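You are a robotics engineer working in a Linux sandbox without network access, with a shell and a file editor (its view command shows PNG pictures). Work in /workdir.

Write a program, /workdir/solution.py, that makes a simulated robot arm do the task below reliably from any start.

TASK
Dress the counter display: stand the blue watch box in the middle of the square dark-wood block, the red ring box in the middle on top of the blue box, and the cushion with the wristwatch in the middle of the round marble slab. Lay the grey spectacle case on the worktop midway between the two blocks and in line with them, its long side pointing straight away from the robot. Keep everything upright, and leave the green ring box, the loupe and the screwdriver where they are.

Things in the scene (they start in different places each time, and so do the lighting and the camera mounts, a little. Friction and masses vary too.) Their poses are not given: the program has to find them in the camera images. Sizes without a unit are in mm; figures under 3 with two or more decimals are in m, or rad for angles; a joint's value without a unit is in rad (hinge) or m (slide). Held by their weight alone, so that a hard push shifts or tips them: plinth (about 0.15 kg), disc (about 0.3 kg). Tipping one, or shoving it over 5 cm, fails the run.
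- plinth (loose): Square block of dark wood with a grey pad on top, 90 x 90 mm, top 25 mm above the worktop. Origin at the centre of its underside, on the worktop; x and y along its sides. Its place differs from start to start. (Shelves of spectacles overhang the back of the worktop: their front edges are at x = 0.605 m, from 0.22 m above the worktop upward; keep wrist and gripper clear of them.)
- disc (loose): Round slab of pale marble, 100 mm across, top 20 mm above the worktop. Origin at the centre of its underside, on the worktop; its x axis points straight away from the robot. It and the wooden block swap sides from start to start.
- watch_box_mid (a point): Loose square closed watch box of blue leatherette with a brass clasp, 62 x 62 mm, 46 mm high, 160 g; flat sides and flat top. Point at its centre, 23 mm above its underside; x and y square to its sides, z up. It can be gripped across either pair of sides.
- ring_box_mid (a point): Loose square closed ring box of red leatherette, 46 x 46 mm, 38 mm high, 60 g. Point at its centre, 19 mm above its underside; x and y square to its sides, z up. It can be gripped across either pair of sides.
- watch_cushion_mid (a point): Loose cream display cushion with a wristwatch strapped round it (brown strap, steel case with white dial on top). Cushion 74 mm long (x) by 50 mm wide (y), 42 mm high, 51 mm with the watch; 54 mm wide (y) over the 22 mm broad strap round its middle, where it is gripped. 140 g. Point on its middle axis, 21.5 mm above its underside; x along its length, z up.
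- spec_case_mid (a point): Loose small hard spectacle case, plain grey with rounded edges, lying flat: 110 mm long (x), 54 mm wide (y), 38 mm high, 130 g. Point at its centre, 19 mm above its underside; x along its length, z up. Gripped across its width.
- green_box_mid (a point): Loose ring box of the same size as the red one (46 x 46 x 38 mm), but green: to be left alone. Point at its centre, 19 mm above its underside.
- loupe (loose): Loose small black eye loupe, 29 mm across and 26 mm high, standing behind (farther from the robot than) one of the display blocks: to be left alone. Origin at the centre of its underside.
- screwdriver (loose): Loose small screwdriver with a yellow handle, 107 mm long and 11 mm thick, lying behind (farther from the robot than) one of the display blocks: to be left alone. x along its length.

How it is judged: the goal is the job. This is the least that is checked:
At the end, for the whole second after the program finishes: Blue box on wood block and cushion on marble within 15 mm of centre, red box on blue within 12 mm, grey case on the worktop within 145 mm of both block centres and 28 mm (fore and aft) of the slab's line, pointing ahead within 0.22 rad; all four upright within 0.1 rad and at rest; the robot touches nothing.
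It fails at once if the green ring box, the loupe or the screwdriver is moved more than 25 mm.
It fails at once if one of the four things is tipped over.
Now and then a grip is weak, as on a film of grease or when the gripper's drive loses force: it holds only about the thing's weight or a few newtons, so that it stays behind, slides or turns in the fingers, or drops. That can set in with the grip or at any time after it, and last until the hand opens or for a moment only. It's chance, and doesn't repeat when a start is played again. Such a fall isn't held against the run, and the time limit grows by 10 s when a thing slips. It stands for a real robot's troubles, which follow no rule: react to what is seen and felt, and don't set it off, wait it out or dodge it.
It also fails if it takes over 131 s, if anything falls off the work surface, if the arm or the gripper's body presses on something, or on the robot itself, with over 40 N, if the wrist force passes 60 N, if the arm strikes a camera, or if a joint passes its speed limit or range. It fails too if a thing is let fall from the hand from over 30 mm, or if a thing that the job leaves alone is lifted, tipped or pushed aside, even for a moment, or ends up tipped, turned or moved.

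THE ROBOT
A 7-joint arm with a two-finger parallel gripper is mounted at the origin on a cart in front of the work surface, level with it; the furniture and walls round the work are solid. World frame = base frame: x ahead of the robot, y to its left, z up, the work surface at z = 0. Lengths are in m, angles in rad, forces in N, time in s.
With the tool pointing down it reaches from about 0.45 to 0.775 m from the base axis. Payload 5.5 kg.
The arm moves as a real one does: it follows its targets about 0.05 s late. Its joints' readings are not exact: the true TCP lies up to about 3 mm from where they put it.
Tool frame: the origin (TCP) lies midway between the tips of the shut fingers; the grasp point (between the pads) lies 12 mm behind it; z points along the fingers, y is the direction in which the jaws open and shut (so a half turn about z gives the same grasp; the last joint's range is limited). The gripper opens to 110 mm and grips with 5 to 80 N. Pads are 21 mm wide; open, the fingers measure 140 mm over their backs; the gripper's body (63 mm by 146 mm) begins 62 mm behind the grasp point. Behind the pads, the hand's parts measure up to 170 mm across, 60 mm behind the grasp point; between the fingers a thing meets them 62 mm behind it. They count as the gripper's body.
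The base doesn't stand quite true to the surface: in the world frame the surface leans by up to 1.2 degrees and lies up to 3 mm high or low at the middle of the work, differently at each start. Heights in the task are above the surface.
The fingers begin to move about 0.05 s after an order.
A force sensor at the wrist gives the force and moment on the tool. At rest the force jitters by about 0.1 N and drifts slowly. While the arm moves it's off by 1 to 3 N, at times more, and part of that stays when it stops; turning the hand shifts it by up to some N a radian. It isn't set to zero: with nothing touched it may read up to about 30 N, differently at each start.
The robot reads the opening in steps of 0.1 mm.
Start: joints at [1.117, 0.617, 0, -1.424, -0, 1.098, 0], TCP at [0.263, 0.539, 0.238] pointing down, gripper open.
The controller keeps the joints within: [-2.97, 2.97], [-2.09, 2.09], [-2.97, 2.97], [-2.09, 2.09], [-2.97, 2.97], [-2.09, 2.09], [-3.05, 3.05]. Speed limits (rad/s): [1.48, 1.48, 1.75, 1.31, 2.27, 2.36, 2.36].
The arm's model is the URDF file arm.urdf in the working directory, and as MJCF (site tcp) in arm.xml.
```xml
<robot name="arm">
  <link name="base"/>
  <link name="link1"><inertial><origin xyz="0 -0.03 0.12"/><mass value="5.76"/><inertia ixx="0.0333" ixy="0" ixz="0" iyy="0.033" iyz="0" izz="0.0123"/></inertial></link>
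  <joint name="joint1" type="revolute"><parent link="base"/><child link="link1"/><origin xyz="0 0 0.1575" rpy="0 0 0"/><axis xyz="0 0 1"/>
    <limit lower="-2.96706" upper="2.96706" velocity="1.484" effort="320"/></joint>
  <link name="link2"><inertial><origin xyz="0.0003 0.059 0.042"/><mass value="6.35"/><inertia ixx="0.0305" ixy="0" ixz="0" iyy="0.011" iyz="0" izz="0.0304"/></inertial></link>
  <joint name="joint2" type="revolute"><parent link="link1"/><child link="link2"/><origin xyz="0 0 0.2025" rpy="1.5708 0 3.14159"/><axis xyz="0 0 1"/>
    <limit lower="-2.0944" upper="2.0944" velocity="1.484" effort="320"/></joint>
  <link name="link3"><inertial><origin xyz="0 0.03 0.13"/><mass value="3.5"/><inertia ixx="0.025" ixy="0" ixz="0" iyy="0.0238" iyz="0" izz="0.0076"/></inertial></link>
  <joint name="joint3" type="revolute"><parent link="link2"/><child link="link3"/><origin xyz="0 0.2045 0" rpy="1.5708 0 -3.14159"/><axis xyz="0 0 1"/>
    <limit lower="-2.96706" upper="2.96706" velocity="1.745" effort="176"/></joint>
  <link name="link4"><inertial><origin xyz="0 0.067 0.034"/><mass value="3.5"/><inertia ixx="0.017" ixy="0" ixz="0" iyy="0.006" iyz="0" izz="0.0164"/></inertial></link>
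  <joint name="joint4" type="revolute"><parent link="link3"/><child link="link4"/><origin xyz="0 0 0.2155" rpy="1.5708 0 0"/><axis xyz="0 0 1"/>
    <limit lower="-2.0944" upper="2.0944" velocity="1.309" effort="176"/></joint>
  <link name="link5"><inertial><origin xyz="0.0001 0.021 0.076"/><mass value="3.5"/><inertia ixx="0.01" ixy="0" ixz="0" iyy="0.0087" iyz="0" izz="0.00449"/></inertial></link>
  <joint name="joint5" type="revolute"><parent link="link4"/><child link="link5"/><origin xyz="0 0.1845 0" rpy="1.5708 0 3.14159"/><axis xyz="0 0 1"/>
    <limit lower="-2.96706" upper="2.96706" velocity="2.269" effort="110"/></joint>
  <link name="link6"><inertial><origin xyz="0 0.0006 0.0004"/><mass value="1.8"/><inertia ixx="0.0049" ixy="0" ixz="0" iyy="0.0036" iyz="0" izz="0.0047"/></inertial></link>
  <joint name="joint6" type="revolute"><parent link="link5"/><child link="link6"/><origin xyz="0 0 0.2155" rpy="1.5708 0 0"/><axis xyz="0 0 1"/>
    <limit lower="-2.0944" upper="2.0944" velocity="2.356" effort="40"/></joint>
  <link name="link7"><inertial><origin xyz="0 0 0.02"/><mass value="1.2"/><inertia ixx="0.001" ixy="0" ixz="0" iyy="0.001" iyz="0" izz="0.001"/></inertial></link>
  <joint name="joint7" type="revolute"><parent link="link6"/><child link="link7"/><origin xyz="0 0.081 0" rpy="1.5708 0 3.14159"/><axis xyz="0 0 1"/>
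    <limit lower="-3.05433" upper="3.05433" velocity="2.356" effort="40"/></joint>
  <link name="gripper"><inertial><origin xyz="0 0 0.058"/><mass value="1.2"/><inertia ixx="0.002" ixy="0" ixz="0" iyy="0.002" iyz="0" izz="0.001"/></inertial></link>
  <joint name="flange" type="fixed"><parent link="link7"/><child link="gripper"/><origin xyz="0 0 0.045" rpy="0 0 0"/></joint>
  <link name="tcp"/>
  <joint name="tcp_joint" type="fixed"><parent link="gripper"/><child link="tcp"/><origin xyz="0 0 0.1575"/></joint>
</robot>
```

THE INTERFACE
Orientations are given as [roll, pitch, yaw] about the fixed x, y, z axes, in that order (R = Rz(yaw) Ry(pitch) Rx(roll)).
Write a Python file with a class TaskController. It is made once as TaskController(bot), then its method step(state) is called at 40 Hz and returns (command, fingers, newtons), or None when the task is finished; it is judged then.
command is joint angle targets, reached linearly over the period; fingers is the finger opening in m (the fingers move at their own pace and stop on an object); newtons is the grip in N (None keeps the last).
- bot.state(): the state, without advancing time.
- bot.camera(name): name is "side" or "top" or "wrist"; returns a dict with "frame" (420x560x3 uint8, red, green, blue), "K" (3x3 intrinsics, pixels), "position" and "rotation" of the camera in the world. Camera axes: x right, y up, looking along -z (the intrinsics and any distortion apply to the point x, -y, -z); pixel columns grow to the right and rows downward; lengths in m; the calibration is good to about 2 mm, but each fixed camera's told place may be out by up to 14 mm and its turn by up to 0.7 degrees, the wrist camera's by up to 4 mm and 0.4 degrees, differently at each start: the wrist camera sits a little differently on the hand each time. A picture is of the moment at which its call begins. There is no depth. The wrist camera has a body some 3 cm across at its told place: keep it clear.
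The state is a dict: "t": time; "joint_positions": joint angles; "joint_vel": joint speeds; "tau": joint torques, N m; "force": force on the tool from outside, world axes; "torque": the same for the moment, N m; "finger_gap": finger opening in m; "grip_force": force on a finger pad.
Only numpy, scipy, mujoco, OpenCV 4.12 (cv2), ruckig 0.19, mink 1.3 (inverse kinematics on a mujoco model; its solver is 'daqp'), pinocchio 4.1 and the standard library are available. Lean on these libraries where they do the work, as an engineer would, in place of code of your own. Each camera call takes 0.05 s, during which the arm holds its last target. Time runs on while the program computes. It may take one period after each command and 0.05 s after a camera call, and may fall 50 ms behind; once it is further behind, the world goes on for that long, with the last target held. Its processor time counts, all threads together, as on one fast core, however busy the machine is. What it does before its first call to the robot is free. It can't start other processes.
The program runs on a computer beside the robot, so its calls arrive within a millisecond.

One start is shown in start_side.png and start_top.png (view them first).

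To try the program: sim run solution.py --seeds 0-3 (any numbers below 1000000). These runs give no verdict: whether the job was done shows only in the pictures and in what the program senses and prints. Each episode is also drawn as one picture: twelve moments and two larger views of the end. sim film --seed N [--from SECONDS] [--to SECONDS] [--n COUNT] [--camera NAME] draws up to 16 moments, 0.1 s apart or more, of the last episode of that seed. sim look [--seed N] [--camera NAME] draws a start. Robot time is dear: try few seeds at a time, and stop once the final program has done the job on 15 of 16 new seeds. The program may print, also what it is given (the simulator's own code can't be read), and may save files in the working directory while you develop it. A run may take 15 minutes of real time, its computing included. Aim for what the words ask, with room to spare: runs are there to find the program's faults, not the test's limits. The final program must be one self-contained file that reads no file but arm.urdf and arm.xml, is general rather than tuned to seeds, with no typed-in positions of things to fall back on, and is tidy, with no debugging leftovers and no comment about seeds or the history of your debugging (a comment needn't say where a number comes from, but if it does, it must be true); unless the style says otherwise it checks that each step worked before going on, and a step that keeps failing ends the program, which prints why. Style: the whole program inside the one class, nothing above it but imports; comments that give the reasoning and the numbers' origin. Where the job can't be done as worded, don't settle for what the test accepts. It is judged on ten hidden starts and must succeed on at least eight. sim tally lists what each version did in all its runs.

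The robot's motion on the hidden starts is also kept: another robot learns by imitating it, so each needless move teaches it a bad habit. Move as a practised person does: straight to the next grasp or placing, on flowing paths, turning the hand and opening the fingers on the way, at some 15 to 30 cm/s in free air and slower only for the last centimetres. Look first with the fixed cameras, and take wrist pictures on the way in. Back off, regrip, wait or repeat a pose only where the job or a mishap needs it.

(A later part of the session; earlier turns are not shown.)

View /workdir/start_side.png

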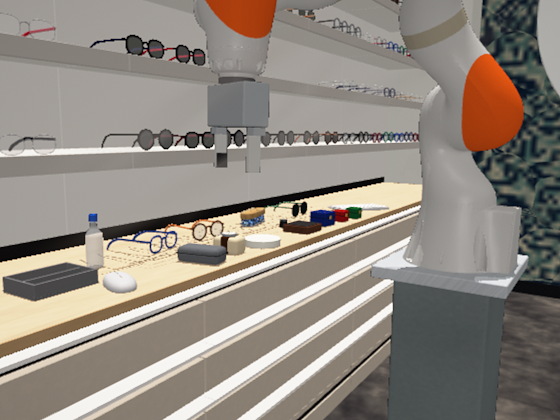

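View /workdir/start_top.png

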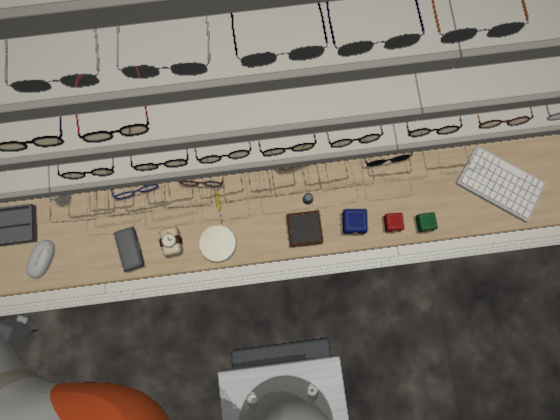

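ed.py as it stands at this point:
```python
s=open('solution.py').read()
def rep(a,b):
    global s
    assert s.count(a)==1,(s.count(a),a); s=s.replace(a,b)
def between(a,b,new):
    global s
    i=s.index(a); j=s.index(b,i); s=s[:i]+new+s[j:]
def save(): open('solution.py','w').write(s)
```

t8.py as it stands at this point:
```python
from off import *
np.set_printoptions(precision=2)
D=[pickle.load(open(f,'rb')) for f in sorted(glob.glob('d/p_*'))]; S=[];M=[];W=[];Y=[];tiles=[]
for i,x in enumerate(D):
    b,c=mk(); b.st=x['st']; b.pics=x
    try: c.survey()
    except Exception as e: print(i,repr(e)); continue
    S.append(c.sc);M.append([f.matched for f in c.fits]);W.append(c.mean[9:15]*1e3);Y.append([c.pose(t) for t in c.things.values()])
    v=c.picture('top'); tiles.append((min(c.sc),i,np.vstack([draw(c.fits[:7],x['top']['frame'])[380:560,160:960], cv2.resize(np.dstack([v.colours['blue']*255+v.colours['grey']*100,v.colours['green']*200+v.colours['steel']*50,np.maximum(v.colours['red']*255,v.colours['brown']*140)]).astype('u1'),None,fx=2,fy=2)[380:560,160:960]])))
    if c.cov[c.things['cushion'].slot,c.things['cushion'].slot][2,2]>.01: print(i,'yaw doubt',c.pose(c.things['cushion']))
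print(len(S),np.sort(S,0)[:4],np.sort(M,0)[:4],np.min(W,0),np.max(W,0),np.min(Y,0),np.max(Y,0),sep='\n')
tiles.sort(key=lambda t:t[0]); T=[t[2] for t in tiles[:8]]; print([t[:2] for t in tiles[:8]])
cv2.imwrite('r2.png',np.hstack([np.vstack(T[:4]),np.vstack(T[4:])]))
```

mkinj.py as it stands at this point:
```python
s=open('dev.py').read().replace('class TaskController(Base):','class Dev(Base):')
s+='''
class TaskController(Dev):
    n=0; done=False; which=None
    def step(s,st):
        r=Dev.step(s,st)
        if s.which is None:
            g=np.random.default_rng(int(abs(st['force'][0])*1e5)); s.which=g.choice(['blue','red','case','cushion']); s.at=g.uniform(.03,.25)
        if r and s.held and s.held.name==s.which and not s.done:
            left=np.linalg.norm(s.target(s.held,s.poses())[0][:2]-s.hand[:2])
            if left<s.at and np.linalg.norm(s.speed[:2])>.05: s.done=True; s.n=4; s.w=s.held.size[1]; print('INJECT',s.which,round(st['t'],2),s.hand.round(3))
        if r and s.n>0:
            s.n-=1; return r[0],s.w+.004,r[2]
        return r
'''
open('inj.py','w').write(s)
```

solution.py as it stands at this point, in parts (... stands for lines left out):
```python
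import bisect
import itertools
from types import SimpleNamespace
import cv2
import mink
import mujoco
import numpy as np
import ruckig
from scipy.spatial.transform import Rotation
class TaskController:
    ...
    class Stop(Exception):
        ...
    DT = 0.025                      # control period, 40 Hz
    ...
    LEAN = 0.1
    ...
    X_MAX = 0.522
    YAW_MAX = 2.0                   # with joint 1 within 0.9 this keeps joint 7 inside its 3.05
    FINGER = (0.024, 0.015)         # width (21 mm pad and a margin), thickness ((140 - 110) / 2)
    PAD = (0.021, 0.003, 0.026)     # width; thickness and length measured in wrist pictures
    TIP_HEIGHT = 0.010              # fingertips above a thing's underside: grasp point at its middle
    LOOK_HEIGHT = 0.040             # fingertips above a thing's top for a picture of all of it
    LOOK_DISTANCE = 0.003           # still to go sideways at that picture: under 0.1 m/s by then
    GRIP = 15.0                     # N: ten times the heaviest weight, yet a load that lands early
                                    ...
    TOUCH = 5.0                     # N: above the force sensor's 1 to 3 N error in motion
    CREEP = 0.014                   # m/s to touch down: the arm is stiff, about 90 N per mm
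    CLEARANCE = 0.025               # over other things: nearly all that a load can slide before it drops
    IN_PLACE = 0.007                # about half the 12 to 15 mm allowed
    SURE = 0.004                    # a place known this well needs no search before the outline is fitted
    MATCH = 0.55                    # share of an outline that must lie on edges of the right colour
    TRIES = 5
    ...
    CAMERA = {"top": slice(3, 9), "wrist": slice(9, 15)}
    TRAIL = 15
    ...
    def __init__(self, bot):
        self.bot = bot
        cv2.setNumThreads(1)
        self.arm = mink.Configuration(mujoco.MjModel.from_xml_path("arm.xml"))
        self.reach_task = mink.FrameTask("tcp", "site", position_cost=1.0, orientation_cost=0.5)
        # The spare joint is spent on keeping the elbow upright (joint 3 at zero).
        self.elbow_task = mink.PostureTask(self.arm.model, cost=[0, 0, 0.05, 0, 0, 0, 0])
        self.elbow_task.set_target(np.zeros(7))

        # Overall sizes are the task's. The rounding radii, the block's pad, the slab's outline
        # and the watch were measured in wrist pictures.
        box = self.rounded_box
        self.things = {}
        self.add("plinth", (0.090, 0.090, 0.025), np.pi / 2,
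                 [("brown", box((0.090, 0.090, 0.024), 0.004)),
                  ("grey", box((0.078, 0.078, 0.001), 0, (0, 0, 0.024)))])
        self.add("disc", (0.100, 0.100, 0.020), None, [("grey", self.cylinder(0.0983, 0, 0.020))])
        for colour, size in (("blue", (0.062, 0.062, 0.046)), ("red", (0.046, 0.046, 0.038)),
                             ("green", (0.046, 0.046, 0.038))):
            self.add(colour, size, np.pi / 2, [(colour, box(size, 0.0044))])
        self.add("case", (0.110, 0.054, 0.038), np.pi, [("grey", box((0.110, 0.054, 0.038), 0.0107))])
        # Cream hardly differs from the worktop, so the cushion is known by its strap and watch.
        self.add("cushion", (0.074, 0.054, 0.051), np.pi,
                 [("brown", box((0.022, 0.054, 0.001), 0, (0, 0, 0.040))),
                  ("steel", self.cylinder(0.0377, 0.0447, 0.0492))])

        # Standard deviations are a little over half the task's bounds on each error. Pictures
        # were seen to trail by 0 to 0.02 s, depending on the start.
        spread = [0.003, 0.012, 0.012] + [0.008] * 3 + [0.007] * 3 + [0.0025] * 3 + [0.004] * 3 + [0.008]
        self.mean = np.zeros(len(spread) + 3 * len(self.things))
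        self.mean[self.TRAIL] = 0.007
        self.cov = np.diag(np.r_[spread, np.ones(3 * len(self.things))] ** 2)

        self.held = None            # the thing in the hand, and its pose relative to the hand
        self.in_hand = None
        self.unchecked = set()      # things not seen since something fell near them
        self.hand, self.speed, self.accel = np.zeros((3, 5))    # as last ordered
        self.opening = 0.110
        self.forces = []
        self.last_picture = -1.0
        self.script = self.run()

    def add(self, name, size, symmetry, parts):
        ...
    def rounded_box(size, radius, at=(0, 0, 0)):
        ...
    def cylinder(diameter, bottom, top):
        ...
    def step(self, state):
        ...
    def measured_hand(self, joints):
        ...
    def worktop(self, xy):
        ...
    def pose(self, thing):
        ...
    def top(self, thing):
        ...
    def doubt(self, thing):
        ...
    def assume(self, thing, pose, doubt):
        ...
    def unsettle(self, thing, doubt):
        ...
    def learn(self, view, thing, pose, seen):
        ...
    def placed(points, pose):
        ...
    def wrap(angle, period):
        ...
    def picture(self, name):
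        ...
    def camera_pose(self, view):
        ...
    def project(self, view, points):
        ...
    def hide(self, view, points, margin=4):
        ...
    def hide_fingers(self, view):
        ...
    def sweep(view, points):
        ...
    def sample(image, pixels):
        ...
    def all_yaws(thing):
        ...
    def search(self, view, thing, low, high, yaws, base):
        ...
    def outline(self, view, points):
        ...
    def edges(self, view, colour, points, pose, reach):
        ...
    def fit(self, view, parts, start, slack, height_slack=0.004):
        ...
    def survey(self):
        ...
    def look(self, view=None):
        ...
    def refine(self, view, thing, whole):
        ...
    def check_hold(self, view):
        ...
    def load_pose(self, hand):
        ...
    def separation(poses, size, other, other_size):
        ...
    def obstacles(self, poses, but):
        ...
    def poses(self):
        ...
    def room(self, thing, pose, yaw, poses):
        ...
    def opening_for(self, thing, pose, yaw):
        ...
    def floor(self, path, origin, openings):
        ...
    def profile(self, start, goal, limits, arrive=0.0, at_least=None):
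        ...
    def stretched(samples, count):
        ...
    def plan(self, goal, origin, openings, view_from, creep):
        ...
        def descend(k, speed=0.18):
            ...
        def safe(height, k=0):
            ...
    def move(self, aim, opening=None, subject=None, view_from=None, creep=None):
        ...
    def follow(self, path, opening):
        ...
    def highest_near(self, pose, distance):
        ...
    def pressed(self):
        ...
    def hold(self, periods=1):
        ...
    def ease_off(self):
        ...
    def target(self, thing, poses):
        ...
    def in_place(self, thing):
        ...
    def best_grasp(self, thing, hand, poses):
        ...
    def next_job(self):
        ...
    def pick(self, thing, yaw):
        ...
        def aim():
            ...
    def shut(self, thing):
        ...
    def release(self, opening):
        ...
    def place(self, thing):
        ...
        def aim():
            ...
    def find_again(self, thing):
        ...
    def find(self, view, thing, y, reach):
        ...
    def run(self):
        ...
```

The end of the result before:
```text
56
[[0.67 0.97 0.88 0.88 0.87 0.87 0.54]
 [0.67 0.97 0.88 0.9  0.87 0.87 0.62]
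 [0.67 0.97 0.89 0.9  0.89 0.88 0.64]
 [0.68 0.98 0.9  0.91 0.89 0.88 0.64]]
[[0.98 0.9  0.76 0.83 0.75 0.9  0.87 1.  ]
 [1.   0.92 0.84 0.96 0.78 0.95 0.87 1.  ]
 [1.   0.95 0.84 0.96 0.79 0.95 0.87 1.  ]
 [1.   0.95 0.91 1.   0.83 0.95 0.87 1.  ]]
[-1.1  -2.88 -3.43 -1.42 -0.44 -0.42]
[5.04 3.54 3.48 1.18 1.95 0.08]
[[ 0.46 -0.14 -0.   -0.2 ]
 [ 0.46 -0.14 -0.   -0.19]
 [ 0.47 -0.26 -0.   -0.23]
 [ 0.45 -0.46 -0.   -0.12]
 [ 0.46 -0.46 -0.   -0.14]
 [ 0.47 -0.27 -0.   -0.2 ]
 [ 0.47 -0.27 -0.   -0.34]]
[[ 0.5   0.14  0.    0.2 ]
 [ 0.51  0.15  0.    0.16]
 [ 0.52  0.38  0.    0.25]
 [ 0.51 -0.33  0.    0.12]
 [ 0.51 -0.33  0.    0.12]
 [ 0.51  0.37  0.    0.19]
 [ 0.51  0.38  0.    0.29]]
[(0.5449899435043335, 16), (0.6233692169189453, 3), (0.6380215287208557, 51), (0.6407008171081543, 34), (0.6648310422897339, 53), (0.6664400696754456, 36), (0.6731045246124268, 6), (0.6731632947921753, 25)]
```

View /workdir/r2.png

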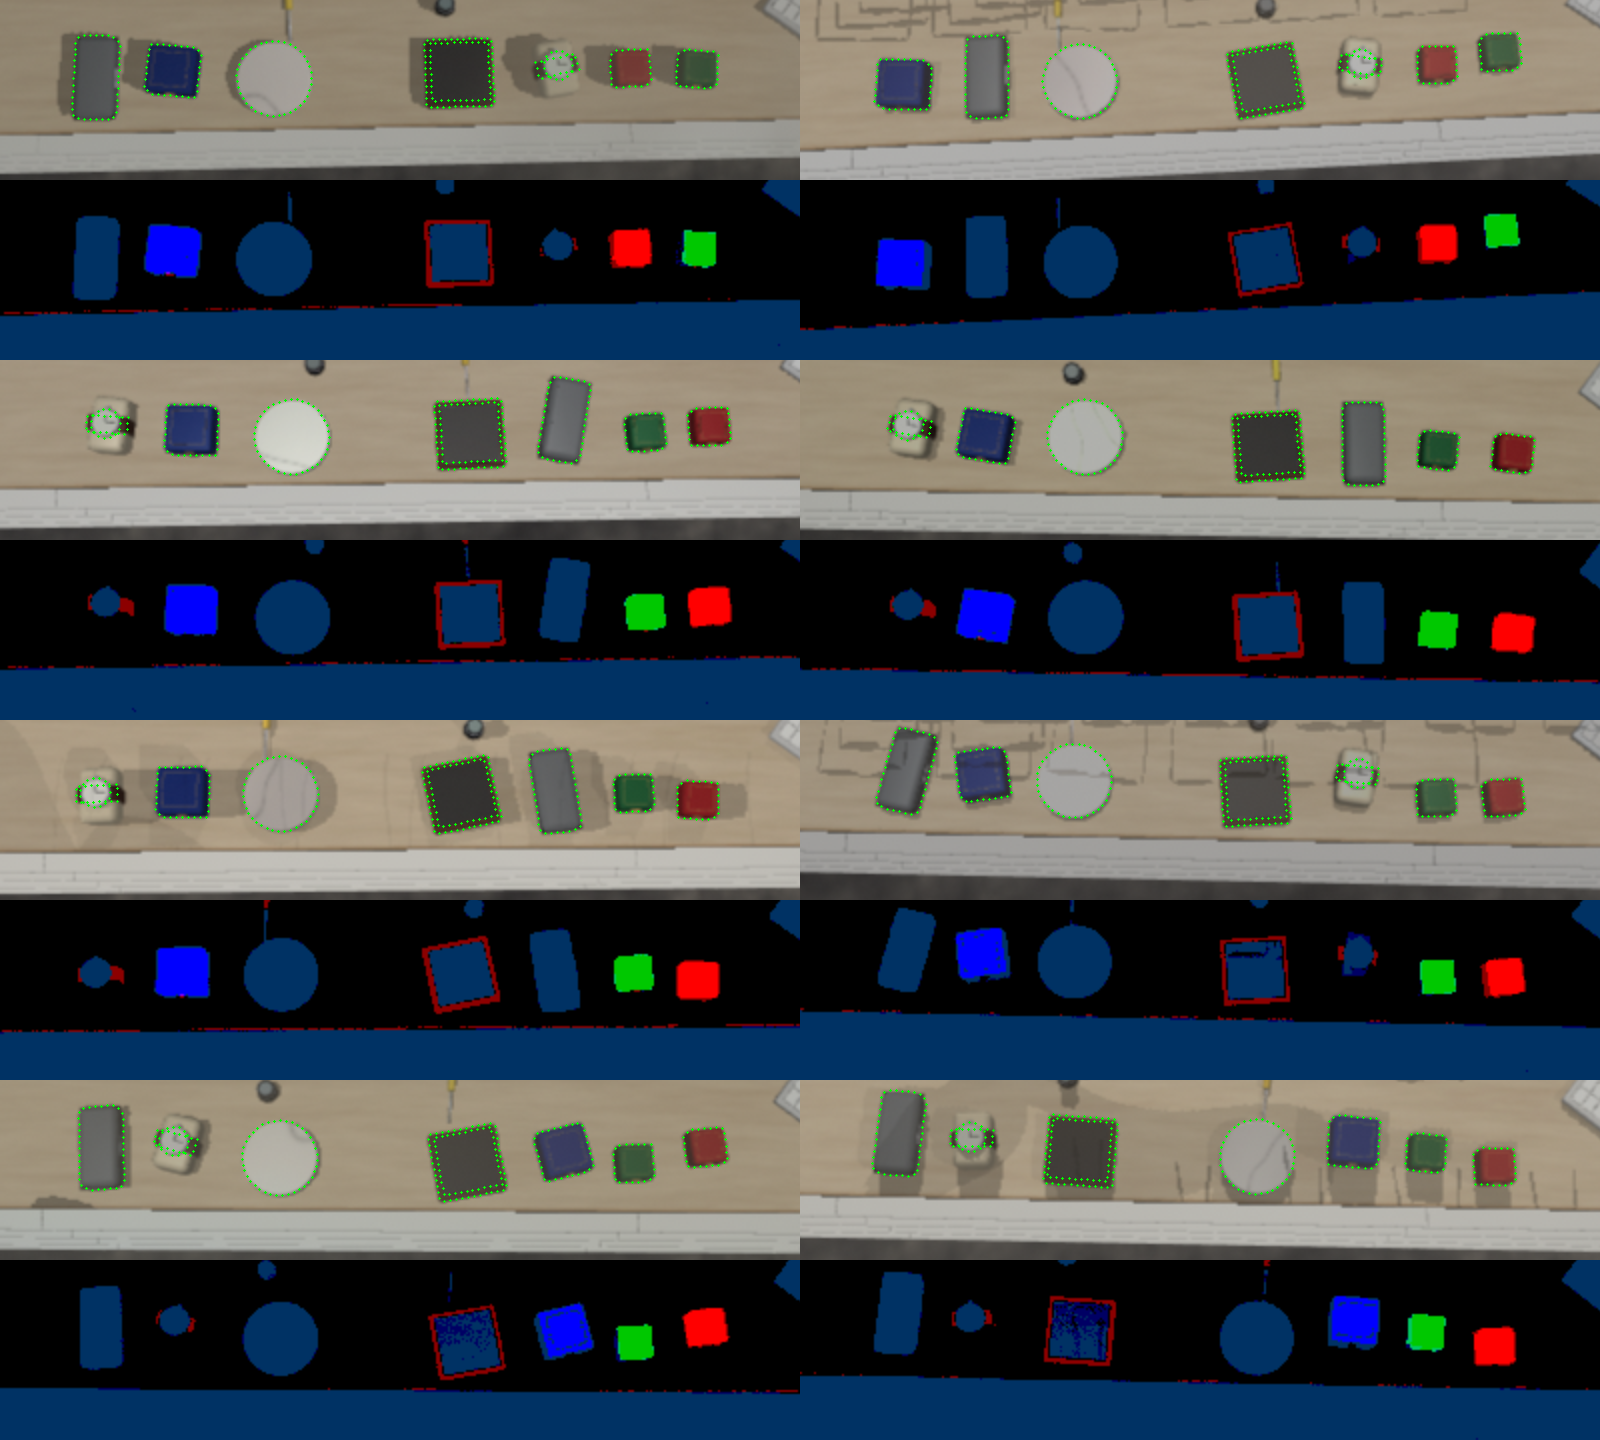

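```bash
cd /workdir; python - <<'E'
from ed import *
import ed
pl='''        self.add("plinth", (0.090, 0.090, 0.025), np.pi / 2,
                 [("brown", box((0.090, 0.090, 0.024), 0.004)),
                  ("grey", box((0.078, 0.078, 0.001), 0, (0, 0, 0.024)))])
'''
rep(pl,"")
rep("        # Cream hardly differs",pl+"        # Cream hardly differs")
rep("        # and the watch were measured in wrist pictures.\n","        # and the watch were measured in wrist pictures. The plainest to see come first, so that\n        # they can be ruled out when the fainter ones are searched for.\n")
save()
E
python t8.py | head -9; python mkdev.py; sed -i 's/g.uniform(.03,.25)/g.uniform(.02,.16)/' mkinj.py; python mkinj.py; sim run inj.py --seeds 20,24-28 | grep -v drawn
```

```text
56
[[0.97 0.83 0.89 0.87 0.86 0.66 0.53]
 [0.98 0.88 0.89 0.88 0.87 0.67 0.62]
 [0.98 0.88 0.9  0.88 0.87 0.69 0.64]
 [0.98 0.89 0.91 0.88 0.87 0.69 0.65]]
[[0.9  0.79 0.83 0.75 0.9  1.   0.8  1.  ]
 [0.92 0.84 0.96 0.78 0.9  1.   0.8  1.  ]
 [0.95 0.84 0.96 0.79 0.95 1.   0.87 1.  ]
 [0.95 0.91 1.   0.88 0.95 1.   0.87 1.  ]]
seed 20: stopped at 14.17 s: the force at the wrist passed 60 N (14.17 s)
  peaks (forces smoothed over 0.04 s; joint_speed as a share of its limit): {'wrist_N': 61.44, 'joint_speed': 0.42}
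  printed:
    INJECT blue 13.93 [ 0.485 -0.077  0.104 -0.004  0.1  ]
    The blue slipped out of the fingers
seed 24: ran (24.7 s, 0.05 s of it while the program computed)
  peaks (forces smoothed over 0.04 s; joint_speed as a share of its limit): {'wrist_N': 21.57, 'joint_speed': 0.57}
  printed:
    INJECT cushion 3.1 [ 0.494  0.226  0.068 -0.176  0.1  ]
    The cushion slipped out of the fingers
    The display is dressed
    d/r_17992190784953.pkl {'blue': ([0.0, -0.0, -0.0, 2.0], 1), 'red': ([-0.0, -0.0, -0.0, 3.0], 1), 'cushion': ([-1.0, -0.0, -0.0, 6.0], 2), 'case': ([-0.0, 0.0, 0.0, 10.0], 1)}
seed 25: ran (6.15 s)
  peaks (forces smoothed over 0.04 s; joint_speed as a share of its limit): {'wrist_N': 9.27, 'joint_speed': 0.4}
  printed:
    INJECT case 3.65 [ 0.488  0.151  0.095 -0.019  0.1  ]
    The case slipped out of the fingers
    Stopped: the case can't be seen standing upright anywhere
    d/r_17992190641856.pkl {'blue': ([21.0, -364.0, -26.0, -20.0], 0), 'red': ([0.0, 0.0, 0.0, 0.0], 0), 'cushion': ([9.0, 375.0, -19.0, 54.0], 0), 'case': ([2.0, 40.0, 0.0, -12.0], 1)}
seed 26: stopped at 4.20 s: the force at the wrist passed 60 N (4.2 s)
  peaks (forces smoothed over 0.04 s; joint_speed as a share of its limit): {'wrist_N': 82.5, 'joint_speed': 0.4}
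  printed:
    INJECT case 3.75 [ 0.49   0.115  0.092 -0.035  0.1  ]
    The case slipped out of the fingers
seed 27: ran (22.2 s, 0.05 s of it while the program computed)
  peaks (forces smoothed over 0.04 s; joint_speed as a share of its limit): {'wrist_N': 21.95, 'joint_speed': 0.46}
  printed:
    INJECT cushion 8.82 [0.487 0.008 0.085 0.077 0.1  ]
    The display is dressed
    d/r_17992190781559.pkl {'blue': ([0.0, -0.0, -0.0, -5.0], 1), 'red': ([0.0, 0.0, 0.0, -2.0], 1), 'cushion': ([3.0, -2.0, -0.0, -4.0], 1), 'case': ([-0.0, -0.0, -0.0, 3.0], 1)}
seed 28: ran (29.65 s, 0.05 s of it while the program computed)
  peaks (forces smoothed over 0.04 s; joint_speed as a share of its limit): {'wrist_N': 23.24, 'joint_speed': 0.76}
  printed:
    The blue slipped out of the fingers
    INJECT cushion 11.88 [ 0.484 -0.004  0.118 -0.049  0.1  ]
    The cushion slipped out of the fingers
    The cushion has slid 5 mm in the fingers
    The display is dressed
    d/r_17992190995931.pkl {'blue': ([0.0, 0.0, 0.0, -0.0], 2), 'red': ([0.0, -0.0, -0.0, -1.0], 1), 'cushion': ([0.0, -0.0, -0.0, -5.0], 2), 'case': ([-0.0, -0.0, -0.0, -1.0], 1)}
6 run
```

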